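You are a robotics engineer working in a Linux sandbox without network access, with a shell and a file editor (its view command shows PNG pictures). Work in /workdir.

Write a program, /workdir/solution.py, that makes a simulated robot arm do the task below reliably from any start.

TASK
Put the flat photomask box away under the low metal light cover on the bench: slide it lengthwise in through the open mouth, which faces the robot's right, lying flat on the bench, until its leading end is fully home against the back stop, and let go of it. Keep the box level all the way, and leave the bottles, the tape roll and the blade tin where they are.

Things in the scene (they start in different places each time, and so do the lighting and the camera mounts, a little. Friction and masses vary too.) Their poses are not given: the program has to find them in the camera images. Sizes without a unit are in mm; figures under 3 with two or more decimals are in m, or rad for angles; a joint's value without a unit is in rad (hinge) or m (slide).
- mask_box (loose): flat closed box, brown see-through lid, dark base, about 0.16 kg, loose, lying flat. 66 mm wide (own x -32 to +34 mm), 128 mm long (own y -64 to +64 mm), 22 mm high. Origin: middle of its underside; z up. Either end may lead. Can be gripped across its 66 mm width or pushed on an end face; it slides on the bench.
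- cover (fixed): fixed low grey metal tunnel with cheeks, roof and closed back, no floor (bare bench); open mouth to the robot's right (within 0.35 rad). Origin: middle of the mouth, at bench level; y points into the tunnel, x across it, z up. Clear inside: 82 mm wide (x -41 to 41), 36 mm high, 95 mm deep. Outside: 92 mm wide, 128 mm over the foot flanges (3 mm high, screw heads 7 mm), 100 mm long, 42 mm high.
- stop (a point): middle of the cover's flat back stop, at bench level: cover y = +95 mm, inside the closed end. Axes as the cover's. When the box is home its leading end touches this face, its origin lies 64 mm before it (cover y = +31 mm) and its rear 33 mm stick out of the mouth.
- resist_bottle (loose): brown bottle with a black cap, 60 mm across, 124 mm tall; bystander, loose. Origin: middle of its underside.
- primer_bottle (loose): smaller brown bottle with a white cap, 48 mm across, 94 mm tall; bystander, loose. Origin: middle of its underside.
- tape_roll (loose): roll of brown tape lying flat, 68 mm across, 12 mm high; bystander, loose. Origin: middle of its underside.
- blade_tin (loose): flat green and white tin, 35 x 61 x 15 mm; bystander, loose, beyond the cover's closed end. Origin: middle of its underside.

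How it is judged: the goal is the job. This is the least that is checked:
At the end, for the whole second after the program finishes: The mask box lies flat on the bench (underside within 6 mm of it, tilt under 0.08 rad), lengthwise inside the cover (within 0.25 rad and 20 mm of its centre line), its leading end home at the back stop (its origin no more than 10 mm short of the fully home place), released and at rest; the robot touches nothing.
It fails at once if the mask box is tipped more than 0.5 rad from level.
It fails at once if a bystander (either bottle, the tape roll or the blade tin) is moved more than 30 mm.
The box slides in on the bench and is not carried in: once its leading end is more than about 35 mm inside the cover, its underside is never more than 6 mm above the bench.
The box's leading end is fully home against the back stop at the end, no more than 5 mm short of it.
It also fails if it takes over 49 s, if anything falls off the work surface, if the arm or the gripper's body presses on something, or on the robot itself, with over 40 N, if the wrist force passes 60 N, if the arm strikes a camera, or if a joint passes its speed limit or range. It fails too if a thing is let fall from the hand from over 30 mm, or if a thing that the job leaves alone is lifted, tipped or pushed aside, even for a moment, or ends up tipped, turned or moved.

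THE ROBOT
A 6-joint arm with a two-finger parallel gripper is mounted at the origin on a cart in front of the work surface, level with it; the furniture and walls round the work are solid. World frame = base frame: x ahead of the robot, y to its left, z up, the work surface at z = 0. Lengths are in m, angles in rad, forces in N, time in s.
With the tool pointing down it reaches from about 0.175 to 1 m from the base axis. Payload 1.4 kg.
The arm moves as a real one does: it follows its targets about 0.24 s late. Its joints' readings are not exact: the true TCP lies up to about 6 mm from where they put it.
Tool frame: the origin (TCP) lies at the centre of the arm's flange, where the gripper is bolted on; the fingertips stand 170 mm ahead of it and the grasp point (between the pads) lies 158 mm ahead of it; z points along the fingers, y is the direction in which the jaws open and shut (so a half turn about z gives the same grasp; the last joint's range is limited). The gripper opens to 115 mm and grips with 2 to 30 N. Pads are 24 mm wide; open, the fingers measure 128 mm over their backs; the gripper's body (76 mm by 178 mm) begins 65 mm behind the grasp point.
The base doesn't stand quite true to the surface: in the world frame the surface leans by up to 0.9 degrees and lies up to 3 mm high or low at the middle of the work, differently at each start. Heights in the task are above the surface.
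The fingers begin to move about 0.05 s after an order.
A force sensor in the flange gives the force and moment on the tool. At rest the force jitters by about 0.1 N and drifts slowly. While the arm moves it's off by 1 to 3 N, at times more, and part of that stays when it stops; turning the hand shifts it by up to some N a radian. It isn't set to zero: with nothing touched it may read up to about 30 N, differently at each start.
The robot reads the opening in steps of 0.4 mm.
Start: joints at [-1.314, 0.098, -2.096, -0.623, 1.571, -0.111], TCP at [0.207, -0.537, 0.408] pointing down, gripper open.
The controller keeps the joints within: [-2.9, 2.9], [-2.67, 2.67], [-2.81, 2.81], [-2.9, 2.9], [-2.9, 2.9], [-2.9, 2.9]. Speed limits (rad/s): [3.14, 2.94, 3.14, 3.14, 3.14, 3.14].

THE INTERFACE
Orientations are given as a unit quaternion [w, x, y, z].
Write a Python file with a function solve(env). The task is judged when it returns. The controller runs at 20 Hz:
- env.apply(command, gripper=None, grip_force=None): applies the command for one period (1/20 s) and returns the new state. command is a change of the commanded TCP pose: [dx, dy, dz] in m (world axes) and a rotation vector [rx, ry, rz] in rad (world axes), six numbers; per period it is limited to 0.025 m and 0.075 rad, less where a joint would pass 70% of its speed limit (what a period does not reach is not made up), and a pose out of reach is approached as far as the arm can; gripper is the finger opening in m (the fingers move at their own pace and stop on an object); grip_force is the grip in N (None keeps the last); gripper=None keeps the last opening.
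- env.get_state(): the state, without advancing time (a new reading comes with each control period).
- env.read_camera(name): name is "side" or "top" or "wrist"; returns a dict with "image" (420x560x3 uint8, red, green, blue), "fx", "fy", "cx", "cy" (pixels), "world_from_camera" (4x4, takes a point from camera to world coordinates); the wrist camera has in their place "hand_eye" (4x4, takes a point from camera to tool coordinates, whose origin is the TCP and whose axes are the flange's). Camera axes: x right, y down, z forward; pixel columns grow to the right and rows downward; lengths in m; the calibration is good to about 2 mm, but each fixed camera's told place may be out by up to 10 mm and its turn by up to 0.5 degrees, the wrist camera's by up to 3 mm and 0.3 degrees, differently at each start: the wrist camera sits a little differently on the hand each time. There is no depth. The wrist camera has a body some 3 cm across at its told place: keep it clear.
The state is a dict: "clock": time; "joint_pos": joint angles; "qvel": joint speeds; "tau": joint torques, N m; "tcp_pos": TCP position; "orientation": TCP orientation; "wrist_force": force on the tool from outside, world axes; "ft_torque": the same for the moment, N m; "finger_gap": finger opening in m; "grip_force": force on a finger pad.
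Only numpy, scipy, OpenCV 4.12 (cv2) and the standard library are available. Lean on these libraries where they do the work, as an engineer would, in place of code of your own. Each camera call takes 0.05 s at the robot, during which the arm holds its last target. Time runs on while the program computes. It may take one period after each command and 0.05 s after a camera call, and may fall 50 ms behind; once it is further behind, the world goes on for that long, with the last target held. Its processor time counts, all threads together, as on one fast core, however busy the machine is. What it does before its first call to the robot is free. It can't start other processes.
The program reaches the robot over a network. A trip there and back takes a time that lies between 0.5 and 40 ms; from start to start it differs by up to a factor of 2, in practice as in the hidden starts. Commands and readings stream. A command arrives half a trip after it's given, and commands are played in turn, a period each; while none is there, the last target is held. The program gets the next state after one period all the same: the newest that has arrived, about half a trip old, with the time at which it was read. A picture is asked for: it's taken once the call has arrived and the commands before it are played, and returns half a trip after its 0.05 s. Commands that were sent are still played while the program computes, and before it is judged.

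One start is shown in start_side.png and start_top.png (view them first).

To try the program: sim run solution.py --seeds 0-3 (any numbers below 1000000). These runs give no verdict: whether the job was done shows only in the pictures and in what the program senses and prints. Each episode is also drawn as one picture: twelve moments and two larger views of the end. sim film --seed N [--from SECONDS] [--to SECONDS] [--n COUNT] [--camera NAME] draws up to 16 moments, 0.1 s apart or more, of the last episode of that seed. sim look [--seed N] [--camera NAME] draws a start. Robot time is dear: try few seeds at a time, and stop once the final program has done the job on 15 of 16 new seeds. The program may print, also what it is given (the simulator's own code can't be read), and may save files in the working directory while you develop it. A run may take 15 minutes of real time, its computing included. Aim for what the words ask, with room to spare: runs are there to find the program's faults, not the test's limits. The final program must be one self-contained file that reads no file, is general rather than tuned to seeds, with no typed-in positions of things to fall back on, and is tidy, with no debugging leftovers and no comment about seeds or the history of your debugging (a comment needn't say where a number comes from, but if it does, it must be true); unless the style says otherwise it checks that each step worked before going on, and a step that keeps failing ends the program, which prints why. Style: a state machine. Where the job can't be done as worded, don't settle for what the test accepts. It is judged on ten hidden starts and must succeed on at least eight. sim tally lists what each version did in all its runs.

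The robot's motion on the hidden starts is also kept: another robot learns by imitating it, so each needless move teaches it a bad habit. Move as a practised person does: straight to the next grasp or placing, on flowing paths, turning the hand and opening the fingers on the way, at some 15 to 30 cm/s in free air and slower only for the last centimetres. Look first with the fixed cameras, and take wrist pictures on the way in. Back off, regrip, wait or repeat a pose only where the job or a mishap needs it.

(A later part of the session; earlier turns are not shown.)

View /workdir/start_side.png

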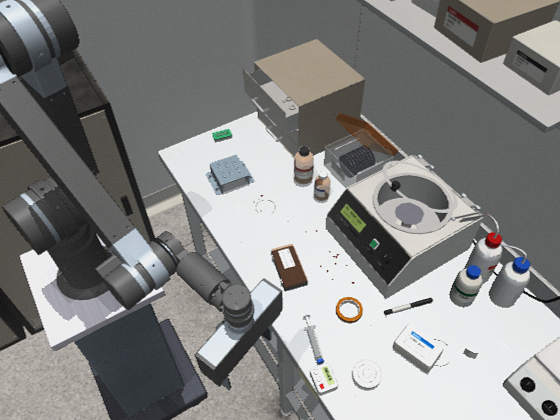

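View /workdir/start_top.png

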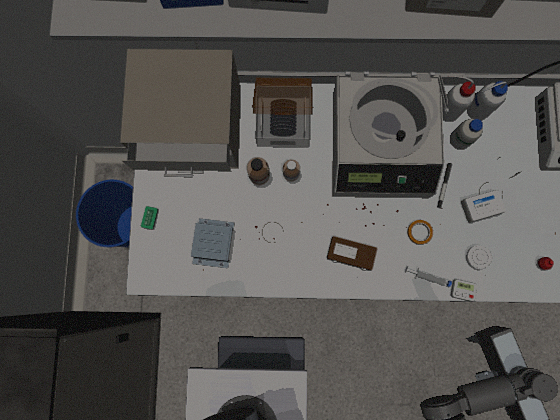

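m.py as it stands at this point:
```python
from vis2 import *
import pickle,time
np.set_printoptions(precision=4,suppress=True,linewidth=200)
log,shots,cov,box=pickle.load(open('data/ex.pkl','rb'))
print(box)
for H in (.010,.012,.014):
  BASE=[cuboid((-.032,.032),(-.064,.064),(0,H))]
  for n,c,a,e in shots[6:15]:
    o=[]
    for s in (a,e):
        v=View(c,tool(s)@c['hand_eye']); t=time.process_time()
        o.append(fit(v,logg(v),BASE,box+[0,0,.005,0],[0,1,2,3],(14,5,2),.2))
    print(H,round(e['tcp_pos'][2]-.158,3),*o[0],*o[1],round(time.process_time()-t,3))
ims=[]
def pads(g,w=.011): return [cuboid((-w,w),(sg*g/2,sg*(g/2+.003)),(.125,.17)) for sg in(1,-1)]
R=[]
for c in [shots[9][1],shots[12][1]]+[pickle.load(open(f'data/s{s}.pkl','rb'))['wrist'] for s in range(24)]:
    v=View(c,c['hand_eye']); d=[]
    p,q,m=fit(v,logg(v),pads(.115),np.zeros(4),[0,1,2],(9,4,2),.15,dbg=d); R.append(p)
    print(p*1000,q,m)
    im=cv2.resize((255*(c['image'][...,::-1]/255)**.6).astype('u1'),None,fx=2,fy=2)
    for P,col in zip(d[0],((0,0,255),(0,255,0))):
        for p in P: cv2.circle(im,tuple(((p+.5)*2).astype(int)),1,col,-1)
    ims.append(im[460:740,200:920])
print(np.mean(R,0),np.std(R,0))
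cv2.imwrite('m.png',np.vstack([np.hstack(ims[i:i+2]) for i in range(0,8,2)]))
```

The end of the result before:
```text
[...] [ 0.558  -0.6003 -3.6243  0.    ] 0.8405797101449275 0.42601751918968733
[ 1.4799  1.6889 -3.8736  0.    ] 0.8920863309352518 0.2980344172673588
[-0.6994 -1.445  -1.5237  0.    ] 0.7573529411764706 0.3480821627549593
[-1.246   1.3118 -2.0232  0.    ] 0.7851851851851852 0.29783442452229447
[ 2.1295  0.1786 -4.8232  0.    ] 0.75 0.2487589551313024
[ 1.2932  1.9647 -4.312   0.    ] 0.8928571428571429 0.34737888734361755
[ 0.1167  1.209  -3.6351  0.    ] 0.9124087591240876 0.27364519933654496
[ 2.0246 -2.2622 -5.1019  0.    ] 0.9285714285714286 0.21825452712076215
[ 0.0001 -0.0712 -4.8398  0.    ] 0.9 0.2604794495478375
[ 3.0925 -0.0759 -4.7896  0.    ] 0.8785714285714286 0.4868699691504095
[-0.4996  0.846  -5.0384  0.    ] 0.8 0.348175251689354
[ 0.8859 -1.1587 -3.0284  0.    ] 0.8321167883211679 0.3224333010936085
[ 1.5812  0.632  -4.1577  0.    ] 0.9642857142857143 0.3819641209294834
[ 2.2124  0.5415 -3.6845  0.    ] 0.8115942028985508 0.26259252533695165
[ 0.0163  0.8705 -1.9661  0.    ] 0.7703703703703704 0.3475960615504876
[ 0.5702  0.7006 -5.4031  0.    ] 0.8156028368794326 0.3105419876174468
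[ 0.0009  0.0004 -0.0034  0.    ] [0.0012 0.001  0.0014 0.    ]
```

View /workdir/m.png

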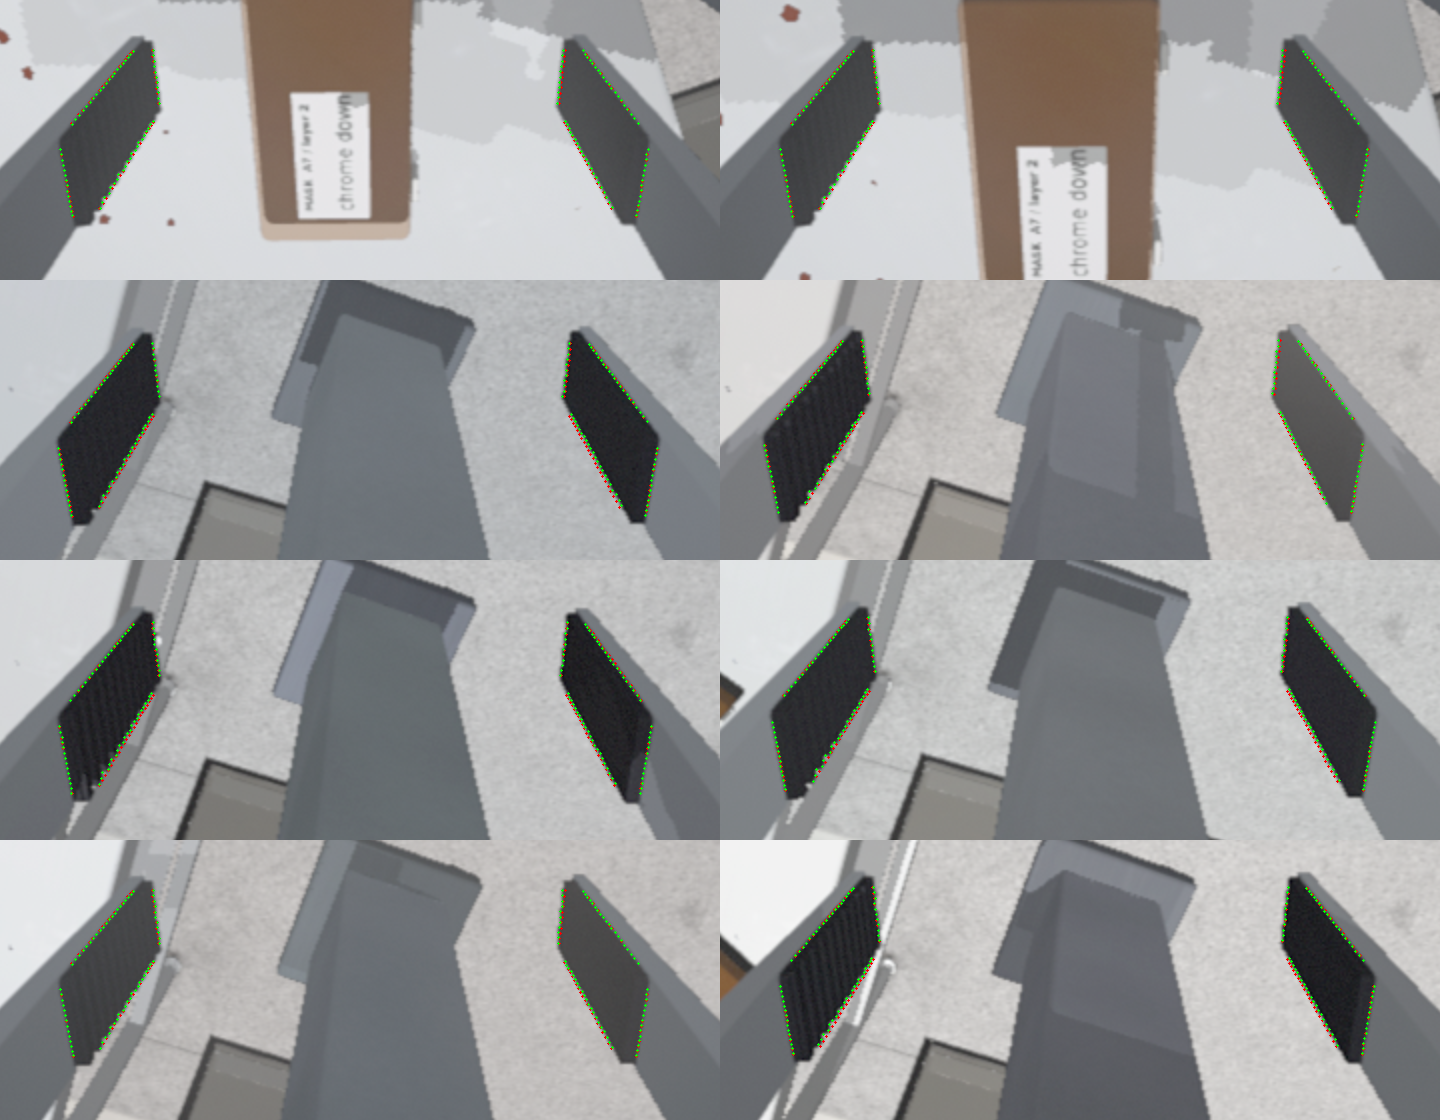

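```bash
cd /workdir; cat > solution.py <<'E'
"""Slide the photomask box under the light cover.

The box is gripped once, across its rear end (the part that stays outside the cover), carried just
above the bench to the mouth, set down, and slid in until the force sensor feels the back stop.

A pose is [x, y, z, yaw] in the world frame. The hand's pose is that of its grasp point; it always
points down, its own y runs along the box, and the wrist camera rides behind it.
"""
import cv2
import numpy as np
from scipy.optimize import least_squares
from scipy.spatial.transform import Rotation

PERIOD = 0.05
LAG_PERIODS = 5             # the arm follows its targets this late
GRASP_POINT = 0.158         # ahead of the flange
HAND_HALF_SIZE = np.array([0.089, 0.038])

BOX_WIDTH, BOX_LENGTH = 0.066, 0.128
COVER_DEPTH = 0.095
GRIP_BACK = 0.051           # pads behind the box's middle: 8 mm short of the mouth when it is home
GRIP_HEIGHT = 0.019         # fingertips 7 mm above the bench
NOSE = GRIP_BACK + BOX_LENGTH / 2

VIEW_HEIGHT = 0.11          # from here the wrist camera sees the whole box between the fingers
CARRY_HEIGHT = 0.016
BOTTLE_ROOM = 0.02
TRAVEL_SPEED, SLIDE_SPEED, TOUCH_SPEED = 0.18, 0.08, 0.012
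SLIDE_ACCEL = 0.2

OPEN_GAP = 0.092
FIRM_GRIP, LIGHT_GRIP = 25.0, 10.0      # the light grip slips before the stiff arm can press hard
BENCH_FORCE, STOP_FORCE, BLOCKED_FORCE = 3.0, 3.0, 9.0
HOME_TOLERANCE = 0.003
MAX_RETRIES = 2
LAST_RETRY_TIME = 36.0

WORK_ZONE = np.array([[0.3, -0.55, 0], [0.75, -0.55, 0], [0.75, 0.35, 0], [0.3, 0.35, 0]])


def cuboid(xs, ys, zs):
    return np.array([[x, y, z] for x in xs for y in ys for z in zs], float)


# Shapes as the cameras see them, each a list of convex solids in its own frame.
BOX_BASE = [cuboid((-0.032, 0.032), (-0.064, 0.064), (0, 0.010))]
COVER = [cuboid((-0.046, 0.046), (0, 0.1), (0.036, 0.042)), cuboid((-0.046, 0.046), (0.095, 0.1), (0, 0.042))]
COVER += [cuboid((s * 0.041, s * 0.046), (0, 0.1), (0, 0.042)) for s in (-1, 1)]
COVER += [cuboid((s * 0.046, s * 0.064), (0, 0.1), (0, 0.003)) for s in (-1, 1)]
OPEN_PADS = [cuboid((-0.010, 0.012), (s * 0.0575, s * 0.0605), (0.1216, 0.1666)) for s in (-1, 1)]


class Failure(Exception):
    """The job cannot go on; the message says why."""


# ---------------------------------------------------------------- geometry

def place(points, pose):
    """Take points from a pose's own frame to the world."""
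    c, s = np.cos(pose[3]), np.sin(pose[3])
    return np.asarray(points) @ np.array([[c, s, 0], [-s, c, 0], [0, 0, 1]]) + pose[:3]


def local(points, pose):
    """Take world points into a pose's own frame."""
    return place(points - pose[:3], np.array([0, 0, 0, -pose[3]]))


def shifted(pose, x=0.0, y=0.0, z=0.0, yaw=0.0):
    return np.append(place([x, y, z], pose), pose[3] + yaw)


def up(height):
    return np.array([0, 0, height, 0])


def tool_frame(state):
    frame = np.eye(4)
    frame[:3, :3] = Rotation.from_quat(state["orientation"], scalar_first=True).as_matrix()
    frame[:3, 3] = state["tcp_pos"]
    return frame


def hand_pose(frame):
    return np.append(frame[:3, 3] + GRASP_POINT * frame[:3, 2], np.arctan2(frame[0, 0], -frame[1, 0]))


def grip_pose(box):
    return shifted(box, y=-GRIP_BACK, z=GRIP_HEIGHT)


def entry_pose(cover, depth, slant):
    """Hand pose that has the box's nose `depth` inside the mouth.

    The box may come in at a slant, which keeps the wide hand off the bottles. It straightens as it
    goes in, and meanwhile shares the side clearance between its nose and the mouth.
    """
    inside = max(depth, 0.0)
    turn = slant * max(1 - inside / 0.075, 0.0)
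    nose = shifted(cover, x=-inside * np.tan(turn) / 2, y=depth, yaw=turn)
    return shifted(nose, y=-NOSE, z=GRIP_HEIGHT)


def entry_slant(cover, obstacles):
    """The least slant that leaves the hand's body room beside the obstacles, or else the roomiest."""
    def room(slant):
        if not len(obstacles):
            return BOTTLE_ROOM
        hands = [entry_pose(cover, depth, slant) for depth in np.arange(-0.06, 0.05, 0.015)]
        beyond = np.vstack([abs(local(obstacles, hand)[:, :2]) - HAND_HALF_SIZE for hand in hands])
        return min(np.linalg.norm(np.maximum(beyond, 0), axis=1).min(), BOTTLE_ROOM)
    return max(-np.arange(0, 0.31, 0.05), key=room)


# ---------------------------------------------------------------- vision

class View:
    """One picture and the camera that took it."""

    def __init__(self, shot, world_from_camera):
        self.focal = np.array([shot["fx"], shot["fy"]])
        self.centre = np.array([shot["cx"], shot["cy"]])
        self.axes, self.origin = world_from_camera[:3, :3], world_from_camera[:3, 3]
        red, blue = (cv2.GaussianBlur(shot["image"][..., c].astype(np.float32), (0, 0), 0.8) for c in (0, 2))
        self.brightness = cv2.log(blue + 20)
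        self.warmth = cv2.log((red + 4) / (blue + 4))    # brown is high, the cover low, shadows do not show

    def project(self, points):
        seen = (points - self.origin) @ self.axes
        return seen[:, :2] / seen[:, 2:] * self.focal + self.centre

    def onto_plane(self, pixels, z):
        rays = np.c_[(pixels - self.centre) / self.focal, np.ones(len(pixels))] @ self.axes.T
        return self.origin + rays * ((z - self.origin[2]) / rays[:, 2:])

    def patches(self, zone, tint, z):
        """Outlines, laid on the plane z, of the patches in a zone that are `tint` warmer (or cooler) than it."""
        inside = np.zeros(self.warmth.shape, np.uint8)
        cv2.fillConvexPoly(inside, self.project(zone).round().astype(np.int32), 1)
        bench = np.median(self.warmth[inside > 0][::7])
        mask = inside & ((self.warmth - bench) / tint > 1)
        mask = cv2.morphologyEx(mask, cv2.MORPH_OPEN, np.ones((3, 3), np.uint8))
        contours = cv2.findContours(mask, cv2.RETR_EXTERNAL, cv2.CHAIN_APPROX_NONE)[0]
        return [self.onto_plane(c[:, 0], z) for c in contours if cv2.contourArea(c) > 60]

    def outline(self, solids, pose):
        """Points (own frame) along a shape's silhouette, and its outward normals in the picture."""
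        hulls, edges = [], []
        for owner, solid in enumerate(solids):
            pixels = self.project(place(solid, pose)).astype(np.float32)
            ring = cv2.convexHull(pixels, returnPoints=False).ravel()
            hulls.append(pixels[ring])
            for i, j in zip(ring, np.roll(ring, -1)):
                du, dv = pixels[j] - pixels[i]
                length = np.hypot(du, dv)
                if length > 5:
                    points = solid[i] + np.linspace(0.12, 0.88, min(int(length / 2), 25))[:, None] * (solid[j] - solid[i])
                    edges.append((owner, points, np.array([dv, -du]) / length))
        rows = []
        for owner, points, normal in edges:
            others = hulls[:owner] + hulls[owner + 1:]
            for point, outside in zip(points, self.project(place(points, pose)) + 2 * normal):
                if all(cv2.pointPolygonTest(hull, tuple(outside), False) < 0 for hull in others):
                    rows.append([*point, *normal])
        rows = np.array(rows).reshape(-1, 5)
        return rows[:, :3], rows[:, 3:]

    def fit(self, shade, contrast, solids, pose, free, reaches, span=(-1, 1)):
        """Fit a shape's silhouette to the edges where `shade` rises outward; None if they do not bear it out.

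        `free` lists the pose's entries to fit, `reaches` how far (pixels) to search in each round,
        and `span` the range of the shape's own y that is in sight.
        """
        pose, free = np.array(pose, float), list(free)
        for reach in reaches:
            points, normals = self.outline(solids, pose)
            in_sight = (points[:, 1] > span[0]) & (points[:, 1] < span[1])
            points, normals = points[in_sight], normals[in_sight]
            if len(points) < 12:
                return None
            pixels = self.project(place(points, pose))
            offsets = np.arange(-reach - 1, reach + 1.1, 0.25)
            grid = (pixels[:, None] + offsets[:, None] * normals[:, None]).astype(np.float32)
            profiles = cv2.remap(shade, grid, None, cv2.INTER_LINEAR, borderMode=cv2.BORDER_REPLICATE)
            rise, offsets = profiles[:, 8:] - profiles[:, :-8], offsets[4:-4]
            found = rise.max(axis=1) > contrast
            if found.sum() < 12:
                return None
            rise, points, normals, pixels = rise[found], points[found], normals[found], pixels[found]
            weights = np.maximum(rise - 0.7 * rise.max(axis=1, keepdims=True), 0)
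            weights *= abs(offsets - offsets[rise.argmax(axis=1), None]) < 1.5
            edge = pixels + normals * (weights @ offsets / weights.sum(axis=1))[:, None]

            def misses(values):
                pose[free] = values
                return ((self.project(place(points, pose)) - edge) * normals).sum(axis=1)

            best = least_squares(misses, pose[free], loss="cauchy", f_scale=max(reach / 3, 0.5),
                                 x_scale=0.01, xtol=1e-4, max_nfev=8)
            support = (abs(misses(best.x)) < 1.2).sum() / len(found)
        return pose if support > 0.5 else None

    def fit_box(self, pose, free, reaches, span=(-1, 1)):
        return self.fit(self.brightness, 0.15, BOX_BASE, pose, free, reaches, span)

    def fit_cover(self, pose, reaches):
        return self.fit(self.warmth, 0.035, COVER, pose, (0, 1, 3), reaches)


def best_rectangle(patches, size, z):
    """Pose of the patch closest to a rectangle of this own (x, y) size, own y to the robot's left; or None."""
    best, least = None, 0.03
    for patch in patches:
        flat = patch[:, :2].astype(np.float32)
        centre, sides, angle = cv2.minAreaRect(flat)
        quarters = round(angle / 90)
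        sides = np.roll(sides, quarters)
        if cv2.contourArea(flat) > 0.7 * sides.prod():
            yaw = np.radians(angle - 90 * quarters)
            if abs(sides - size).sum() < least:
                best, least = np.array([*centre, z, yaw]), abs(sides - size).sum()
    return best


def find_box(view, zone, z, free):
    rough = best_rectangle(view.patches(zone, 0.1, z + 0.015), (BOX_WIDTH, BOX_LENGTH), z)
    return None if rough is None else view.fit_box(rough, free, (9, 4, 2) if 2 in free else (3, 2))


def find_cover(view):
    patches = [patch for tint in (-0.04, -0.06, -0.08) for patch in view.patches(WORK_ZONE, tint, 0.02)]
    rough = best_rectangle(patches, (0.126, 0.104), 0.0)
    return None if rough is None else view.fit_cover(shifted(rough, y=-0.05), (3, 2, 1.5))


def find_obstacles(view, box):
    """Footprints of the brown things other than the box: the bottles are the ones that matter."""
    patches = [p for p in view.patches(WORK_ZONE, 0.1, 0.0) if np.linalg.norm(p.mean(axis=0) - box[:3]) > 0.05]
    return np.vstack([np.empty((0, 3))] + patches)


# ---------------------------------------------------------------- motion

class Arm:
    """Streams the hand's target as a sum of smooth strokes, so that moves and corrections blend."""

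    def __init__(self, env):
        self.env = env
        self.state = env.get_state()
        self.trail = [hand_pose(tool_frame(self.state))]     # the target after each period
        self.forces = [np.array(self.state["wrist_force"])]
        self.plan = np.zeros((0, 4))                         # the target's change in each period to come
        self.gap = self.grip = None
        self.camera_shift = np.zeros(3)

    @property
    def target(self):
        return self.trail[-1]

    @property
    def goal(self):
        return self.target + self.plan.sum(axis=0)

    @property
    def pose(self):
        return hand_pose(tool_frame(self.state))

    @property
    def time_left(self):
        return len(self.plan) * PERIOD

    def glide(self, goal, duration):
        """Add a stroke, starting now, that makes the motion end at `goal`."""
        u = np.linspace(0, 1, int(np.ceil(duration / PERIOD)) + 1)
        stroke = np.outer(np.diff(u * u * (3 - 2 * u)), goal - self.goal)
        self.plan = np.pad(self.plan, ((0, max(len(stroke) - len(self.plan), 0)), (0, 0)))
        self.plan[:len(stroke)] += stroke

    def travel(self, goal):
        move = goal - self.goal
        self.glide(goal, max(np.linalg.norm(move[:3]) / TRAVEL_SPEED, abs(move[3]) / 0.6, 0.7))

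    def step(self, nudge=0.0):
        change = self.plan[:1].sum(axis=0) + nudge
        self.plan = self.plan[1:]
        self.state = self.env.apply([*change[:3], 0.0, 0.0, change[3]], self.gap, self.grip)
        self.trail.append(self.target + change)
        self.forces.append(np.array(self.state["wrist_force"]))

    def play(self, until_left=0.0):
        while self.time_left > until_left:
            self.step()

    def wait_for(self, condition, timeout):
        for _ in range(round(timeout / PERIOD)):
            if condition():
                break
            self.step()
        return condition()

    def halt(self, periods=LAG_PERIODS):
        """Stop at a contact: take back the last periods' targets, which the arm has not yet reached."""
        self.plan = self.plan[:0]
        self.step(self.trail[-periods - 1] - self.target)

    def recent_force(self):
        return np.median(self.forces[-9:-1], axis=0)

    def look(self, camera):
        """Take a picture; return it and the hand's pose at that moment."""
        before = self.env.get_state()
        shot = self.env.read_camera(camera)
        self.state = self.env.get_state()
        share = 1 - PERIOD / max(self.state["clock"] - before["clock"], PERIOD)
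        frame = (1 - share) * tool_frame(before) + share * tool_frame(self.state)
        if camera != "wrist":
            return View(shot, np.array(shot["world_from_camera"])), hand_pose(frame)
        hand_eye = np.array(shot["hand_eye"])
        hand_eye[:3, 3] += self.camera_shift
        return View(shot, frame @ hand_eye), hand_pose(frame)

    def calibrate_wrist_camera(self):
        """Correct the wrist camera's told place by where it sees the open pads."""
        shot = self.env.read_camera("wrist")
        view = View(shot, np.array(shot["hand_eye"]))
        pads = view.fit(view.brightness, 0.15, OPEN_PADS, np.zeros(4), (0, 1, 2), (8, 4, 2))
        if pads is not None and np.linalg.norm(pads[:3]) < 0.005:
            self.camera_shift = -pads[:3]


# ---------------------------------------------------------------- the job

class Job:
    """The state machine: each state is a method that returns the next state, or None when the job is done."""

    def __init__(self, env):
        self.arm = Arm(env)
        self.retries = {}
        self.box = None             # in the arm's frame
        self.cover_from_top = None  # as the top camera sees it
        self.top_shift = None       # from what the top camera sees to the arm's frame
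        self.slant = 0.0
        self.depth = None           # of the box's nose in the cover, once it has been brought there

    @property
    def cover(self):
        return self.cover_from_top + self.top_shift

    def run(self):
        state = self.survey
        while state is not None:
            state = state()

    def retry(self, state, reason):
        self.retries[state] = self.retries.get(state, 0) + 1
        if self.retries[state] > MAX_RETRIES or self.arm.state["clock"] > LAST_RETRY_TIME:
            raise Failure(reason)
        print(f"{reason}; trying again")
        return state

    def survey(self):
        """Find the box, the cover and the bottles with the top camera."""
        view, _ = self.arm.look("top")
        self.box = find_box(view, WORK_ZONE, 0.0, (0, 1, 3))
        self.cover_from_top = find_cover(view)
        if self.box is None or self.cover_from_top is None:
            return self.retry(self.survey, f"the top camera does not show the {'box' if self.box is None else 'cover'}")
        self.top_shift = np.zeros(4)
        self.slant = entry_slant(self.cover, find_obstacles(view, self.box))
        self.arm.calibrate_wrist_camera()
        return self.reach

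    def reach(self):
        """Swing in over the box's rear end and find it with the wrist camera as the descent begins."""
        arm = self.arm
        arm.travel(shifted(self.box, y=-GRIP_BACK, z=VIEW_HEIGHT))
        arm.play(until_left=0.25)
        arm.glide(grip_pose(self.box) + up(0.04), 0.9)
        arm.play(until_left=0.65)
        view, _ = arm.look("wrist")
        zone = place([[-0.12, -0.14, 0], [0.12, -0.14, 0], [0.12, 0.14, 0], [-0.12, 0.14, 0]], self.box)
        box = find_box(view, zone, self.box[2], (0, 1, 2, 3))
        if box is None or abs(box[2]) > 0.02:
            return self.retry(self.reach, "the wrist camera does not show the box")
        self.top_shift[:3] += box[:3] - self.box[:3]
        self.box = box
        return self.descend

    def descend(self):
        """Bring the pads down beside the box's rear end, refining its place on the way."""
        arm = self.arm
        arm.gap = OPEN_GAP
        rest = arm.recent_force()
        arm.glide(np.r_[grip_pose(self.box)[:2], arm.goal[2], self.box[3]], 0.5)
        arm.glide(grip_pose(self.box), 1.0)
        refined = False
        for _ in range(60):
            if not refined and arm.time_left < 0.3:
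                box = arm.look("wrist")[0].fit_box(self.box, (0, 1, 2, 3), (5, 2), span=(-1, 0.02))
                if box is not None and np.linalg.norm(box[:3] - self.box[:3]) < 0.008:
                    self.box = box
                    arm.glide(grip_pose(box), 0.3)
                refined = True
            arm.step()
            if arm.forces[-1][2] - rest[2] > 7.0:
                arm.halt(2 * LAG_PERIODS)
                return self.retry(self.let_go_and_rise, "the fingers touched something on the way down")
            if not arm.time_left and np.linalg.norm(arm.pose[:3] - arm.target[:3]) < 0.003:
                break
        return self.grasp

    def grasp(self):
        arm = self.arm
        arm.gap, arm.grip = 0.0, FIRM_GRIP
        arm.wait_for(lambda: arm.state["grip_force"] > 0.8 * FIRM_GRIP and self.holding(), 1.2)
        if not self.holding():
            return self.retry(self.let_go_and_rise, "the fingers did not close on the box")
        return self.carry if self.depth is None else self.slide

    def holding(self):
        return abs(self.arm.state["finger_gap"] - BOX_WIDTH) < 0.003 and self.arm.state["grip_force"] > 3.0

    def let_go_and_rise(self):
        arm = self.arm
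        arm.gap = 0.115
        arm.wait_for(lambda: arm.state["finger_gap"] > OPEN_GAP, 0.6)
        arm.travel(arm.goal + up(VIEW_HEIGHT))
        arm.play(until_left=0.2)
        return self.reach if self.depth is None else self.verify

    def carry(self):
        """Carry the box, level and just clear of the bench, to the front of the mouth."""
        arm = self.arm
        self.depth = -0.028 - BOX_WIDTH / 2 * abs(self.slant)
        arm.glide(arm.goal + up(CARRY_HEIGHT), 0.35)
        arm.play(until_left=0.15)
        arm.travel(entry_pose(self.cover, self.depth, self.slant) + up(CARRY_HEIGHT))
        arm.play(until_left=0.4)
        arm.glide(arm.goal - up(CARRY_HEIGHT / 2), 0.45)
        arm.play(until_left=0.05)
        if not self.holding():
            raise Failure("the box slipped out of the fingers")
        return self.aim

    def aim(self):
        """See the held box's nose and the cover in one picture, which cancels the camera's and the arm's errors."""
        view, hand = self.arm.look("top")
        held = shifted(hand, y=GRIP_BACK, z=-GRIP_HEIGHT)
        seen = view.fit_box(held - self.top_shift, (0, 1), (5, 2), span=(0.012, 1))
        if seen is None:
            return self.retry(self.aim, "the top camera does not show the held box")
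        self.top_shift[:2] = held[:2] - seen[:2]
        return self.set_down

    def set_down(self):
        """Line the box up with the mouth while lowering it until the bench carries it."""
        arm = self.arm
        arm.grip = LIGHT_GRIP
        self.free_force = arm.recent_force()
        self.depth += 0.018
        goal = entry_pose(self.cover, self.depth, self.slant)
        arm.glide(np.r_[goal[:2], arm.goal[2], goal[3]], 0.55)
        while arm.forces[-1][2] - self.free_force[2] < BENCH_FORCE:
            if arm.target[2] < goal[2] - 0.015:
                raise Failure("the bench was not felt under the box")
            arm.step(up(-TOUCH_SPEED * PERIOD))
        arm.step(up(arm.trail[-LAG_PERIODS][2] - arm.target[2]))
        arm.play()
        return self.slide

    def slide(self):
        """Slide the box in, pressed lightly on the bench, and creep the last millimetres onto the stop."""
        arm = self.arm
        arm.grip = LIGHT_GRIP
        inward = np.array([-np.sin(self.cover[3]), np.cos(self.cover[3]), 0])
        creep_from = COVER_DEPTH - 0.005
        rest, speed, depths = arm.recent_force(), 0.0, [self.depth] * LAG_PERIODS
        while self.depth < COVER_DEPTH + 0.01:
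            braking = np.sqrt(TOUCH_SPEED ** 2 + SLIDE_ACCEL * max(creep_from - self.depth, 0))
            speed = min(speed + SLIDE_ACCEL * PERIOD, SLIDE_SPEED, braking)
            self.depth += speed * PERIOD
            depths.append(self.depth)
            nudge = entry_pose(self.cover, self.depth, self.slant) - arm.target
            nudge[2] = 1.5e-5 * np.clip(arm.forces[-1][2] - self.free_force[2] - BENCH_FORCE, -5, 10)
            arm.step(nudge)
            near_stop = depths[-LAG_PERIODS - 1] > COVER_DEPTH - 0.008
            blocked = (rest - arm.forces[-1]) @ inward > BLOCKED_FORCE
            if near_stop and (blocked or (arm.recent_force() - arm.forces[-1]) @ inward > STOP_FORCE):
                arm.halt(LAG_PERIODS - 2)
                break
            if blocked:
                arm.halt()
                return self.retry(self.back_out, "the box was blocked before the back stop")
        return self.release

    def back_out(self):
        """Draw the box out along the way it went in, to aim afresh."""
        arm = self.arm
        while self.depth > -0.028 - BOX_WIDTH / 2 * abs(self.slant):
            self.depth -= SLIDE_SPEED / 2 * PERIOD
            here = min(self.depth, local(shifted(arm.target, y=NOSE)[:3], self.cover)[1])
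            self.depth = here
            arm.step((entry_pose(self.cover, here, self.slant) - arm.target) * [1, 1, 0, 1])
        arm.grip = FIRM_GRIP
        arm.glide(arm.goal + up(CARRY_HEIGHT / 2), 0.5)
        arm.play()
        if not self.holding():
            raise Failure("the box slipped out of the fingers")
        return self.aim

    def release(self):
        arm = self.arm
        arm.gap = OPEN_GAP
        if not arm.wait_for(lambda: arm.state["finger_gap"] > BOX_WIDTH + 0.006, 1.0):
            raise Failure("the fingers did not open")
        arm.glide(shifted(arm.goal, y=-0.01, z=VIEW_HEIGHT - GRIP_HEIGHT), 0.7)
        arm.play()
        return self.verify

    def verify(self):
        """Measure the box's rear end against the mouth in one wrist picture."""
        arm = self.arm
        arm.wait_for(lambda: np.linalg.norm(arm.pose[:3] - arm.target[:3]) < 0.01, 0.5)
        view, _ = arm.look("wrist")
        cover = view.fit_cover(self.cover, (7, 3, 2))
        box = None
        if cover is not None:
            home = shifted(cover, y=COVER_DEPTH - BOX_LENGTH / 2)
            box = view.fit_box(home, (0, 1), (14, 5, 2), span=(-1, -0.035))
        if box is None:
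            return self.retry(self.verify, "the wrist camera does not show the box's end at the mouth")
        side, along, _ = local(box[:3], home)
        print(f"the box lies {-1000 * along:.1f} mm short of the stop and {1000 * side:+.1f} mm off the centre line")
        if -along < HOME_TOLERANCE:
            return None
        self.top_shift[:2] = cover[:2] - self.cover_from_top[:2]
        self.box, self.depth = box, COVER_DEPTH + along
        return self.retry(self.descend, "the box is not home")


def solve(env):
    try:
        Job(env).run()
    except Failure as reason:
        print(f"stopped: {reason}")
E
cat > m.py <<'E'
from solution import *
import pickle,time
np.set_printoptions(precision=4,suppress=True,linewidth=200)
ims=[]
for s in range(24):
    d=pickle.load(open(f'data/s{s}.pkl','rb')); t=time.process_time()
    v=View(d['top'],d['top']['world_from_camera'])
    b=find_box(v,WORK_ZONE,0,(0,1,3)); c=find_cover(v); o=find_obstacles(v,b)
    sl=entry_slant(c,o); t=time.process_time()-t
    w=View(d['wrist'],d['wrist']['hand_eye'])
    print(s,b,c,sl,round(t,3),w.fit(w.brightness, 0.15, OPEN_PADS, np.zeros(4), (0, 1, 2), (8, 4, 2)))
    K=4
    im=cv2.resize((d['top']['image'][...,::-1]*1.5).clip(0,255).astype('u1'),None,fx=K,fy=K,interpolation=cv2.INTER_CUBIC)
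    for P,col in ((place(v.outline(COVER,c)[0],c),(0,0,255)),(place(v.outline(BOX_BASE,b)[0],b),(0,255,0)),(o,(255,0,0))):
        for p in v.project(P): cv2.circle(im,tuple(((p+.5)*K).astype(int)),1,col,-1)
    ims.append(im[150*K:290*K,160*K:400*K])
cv2.imwrite('m.png',np.vstack([np.hstack([ims[i],ims[j]]) for i,j in ((1,3),(8,9),(11,20))]))
E
python3 m.py
```

View /workdir/m.png

```text
0 [ 0.4903 -0.1446  0.      0.2679] [ 0.5163  0.0472  0.     -0.3475] -0.0 0.197 [-0.0013  0.0014 -0.0004  0.    ]
1 [ 0.4478 -0.2147  0.     -0.1104] [0.4965 0.1257 0.     0.3095] -0.05 0.151 [-0.0007 -0.0015 -0.0001  0.    ]
2 [ 0.4806 -0.1754  0.     -0.5367] [ 0.4975  0.0519  0.     -0.2913] -0.0 0.165 [-0.0019  0.0009  0.0008  0.    ]
3 [ 0.4423 -0.2348  0.     -0.4067] [0.4795 0.0344 0.     0.0573] -0.0 0.126 [ 0.0005  0.0005 -0.0007  0.    ]
4 [ 0.4638 -0.2323  0.     -0.3987] [ 0.5193  0.072   0.     -0.3028] -0.0 0.179 [0.001  0.0006 0.0027 0.    ]
5 [ 0.4378 -0.2334  0.     -0.5539] [ 0.5192  0.0981  0.     -0.1569] -0.0 0.149 [0.0024 0.0012 0.0018 0.    ]
6 [ 0.4963 -0.1965  0.     -0.2008] [ 0.5041  0.0505  0.     -0.0851] -0.0 0.175 [ 0.0003  0.0014 -0.0017  0.    ]
7 [ 0.4571 -0.1511  0.      0.3937] [ 0.5111  0.1087  0.     -0.1898] -0.0 0.202 [ 0.0002 -0.0004 -0.0002  0.    ]
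8 [ 0.4881 -0.2382  0.     -0.1544] [0.494  0.1136 0.     0.2051] -0.0 0.127 [-0.0003 -0.0006 -0.0002  0.    ]
9 [ 0.4889 -0.1394  0.      0.4961] [0.5344 0.0513 0.     0.1944] -0.25 0.136 [ 0.0006  0.0017 -0.0004  0.    ]
10 [ 0.4664 -0.2712  0.      0.4076] [ 0.5271  0.0436  0.     -0.2521] -0.0 0.178 [-0.0015 -0.0015  0.0019  0.    ]
11 [ 0.4325 -0.1435  0.     -0.4399] [ 0.4688  0.067   0.     -0.3245] -0.0 0.173 [-0.0021  0.0013  0.0014  0.    ]
12 [ 0.4568 -0.2532  0.     -0.4673] [ 0.49    0.1202  0.     -0.2284] -0.0 0.158 [ 0.0013  0.0002 -0.0014  0.    ]
13 [ 0.449  -0.1344  0.     -0.5978] [ 0.5317  0.1108  0.     -0.1685] -0.0 0.162 [ 0.0004  0.002  -0.0009  0.    ]
14 [ 0.4745 -0.196   0.      0.2659] [0.5179 0.0654 0.     0.2551] -0.0 0.162 [-0.0008  0.0012 -0.0002  0.    ]
15 [ 0.4702 -0.2692  0.     -0.1856] [ 0.5119  0.1056  0.     -0.3194] -0.0 0.154 [ 0.0011 -0.0023 -0.0016  0.    ]
16 [ 0.4678 -0.3042  0.      0.4243] [ 0.5006  0.0548  0.     -0.1082] -0.0 0.163 [-0.001  -0.0001 -0.0014  0.    ]
17 [ 0.4387 -0.2276  0.      0.1308] [ 0.5119  0.0406  0.     -0.0958] -0.0 0.157 [ 0.0022 -0.0001 -0.0013  0.    ]
18 [ 0.4977 -0.1948  0.      0.0915] [ 0.4995  0.0968  0.     -0.2938] -0.0 0.169 [-0.0013  0.0009 -0.0016  0.    ]
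19 [ 0.4622 -0.1655  0.      0.0547] [ 0.5038  0.122   0.     -0.3029] -0.0 0.135 [-0.0002 -0.0012  0.0004  0.    ]
20 [ 0.4589 -0.2985  0.      0.5857] [0.4871 0.0567 0.     0.0153] -0.0 0.141 [ 0.0006  0.0006 -0.0007  0.    ]
21 [ 0.483  -0.124   0.     -0.4673] [ 0.5272  0.0908  0.     -0.2905] -0.0 0.166 [ 0.0014  0.0006 -0.0002  0.    ]
22 [ 0.4614 -0.1344  0.      0.4004] [0.4933 0.0362 0.     0.1029] -0.0 0.126 [-0.0008  0.0009  0.0015  0.    ]
23 [ 0.4764 -0.1611  0.     -0.3432] [ 0.5154  0.0774  0.     -0.274 ] -0.0 0.165 [-0.0003  0.0007 -0.002   0.    ]
```

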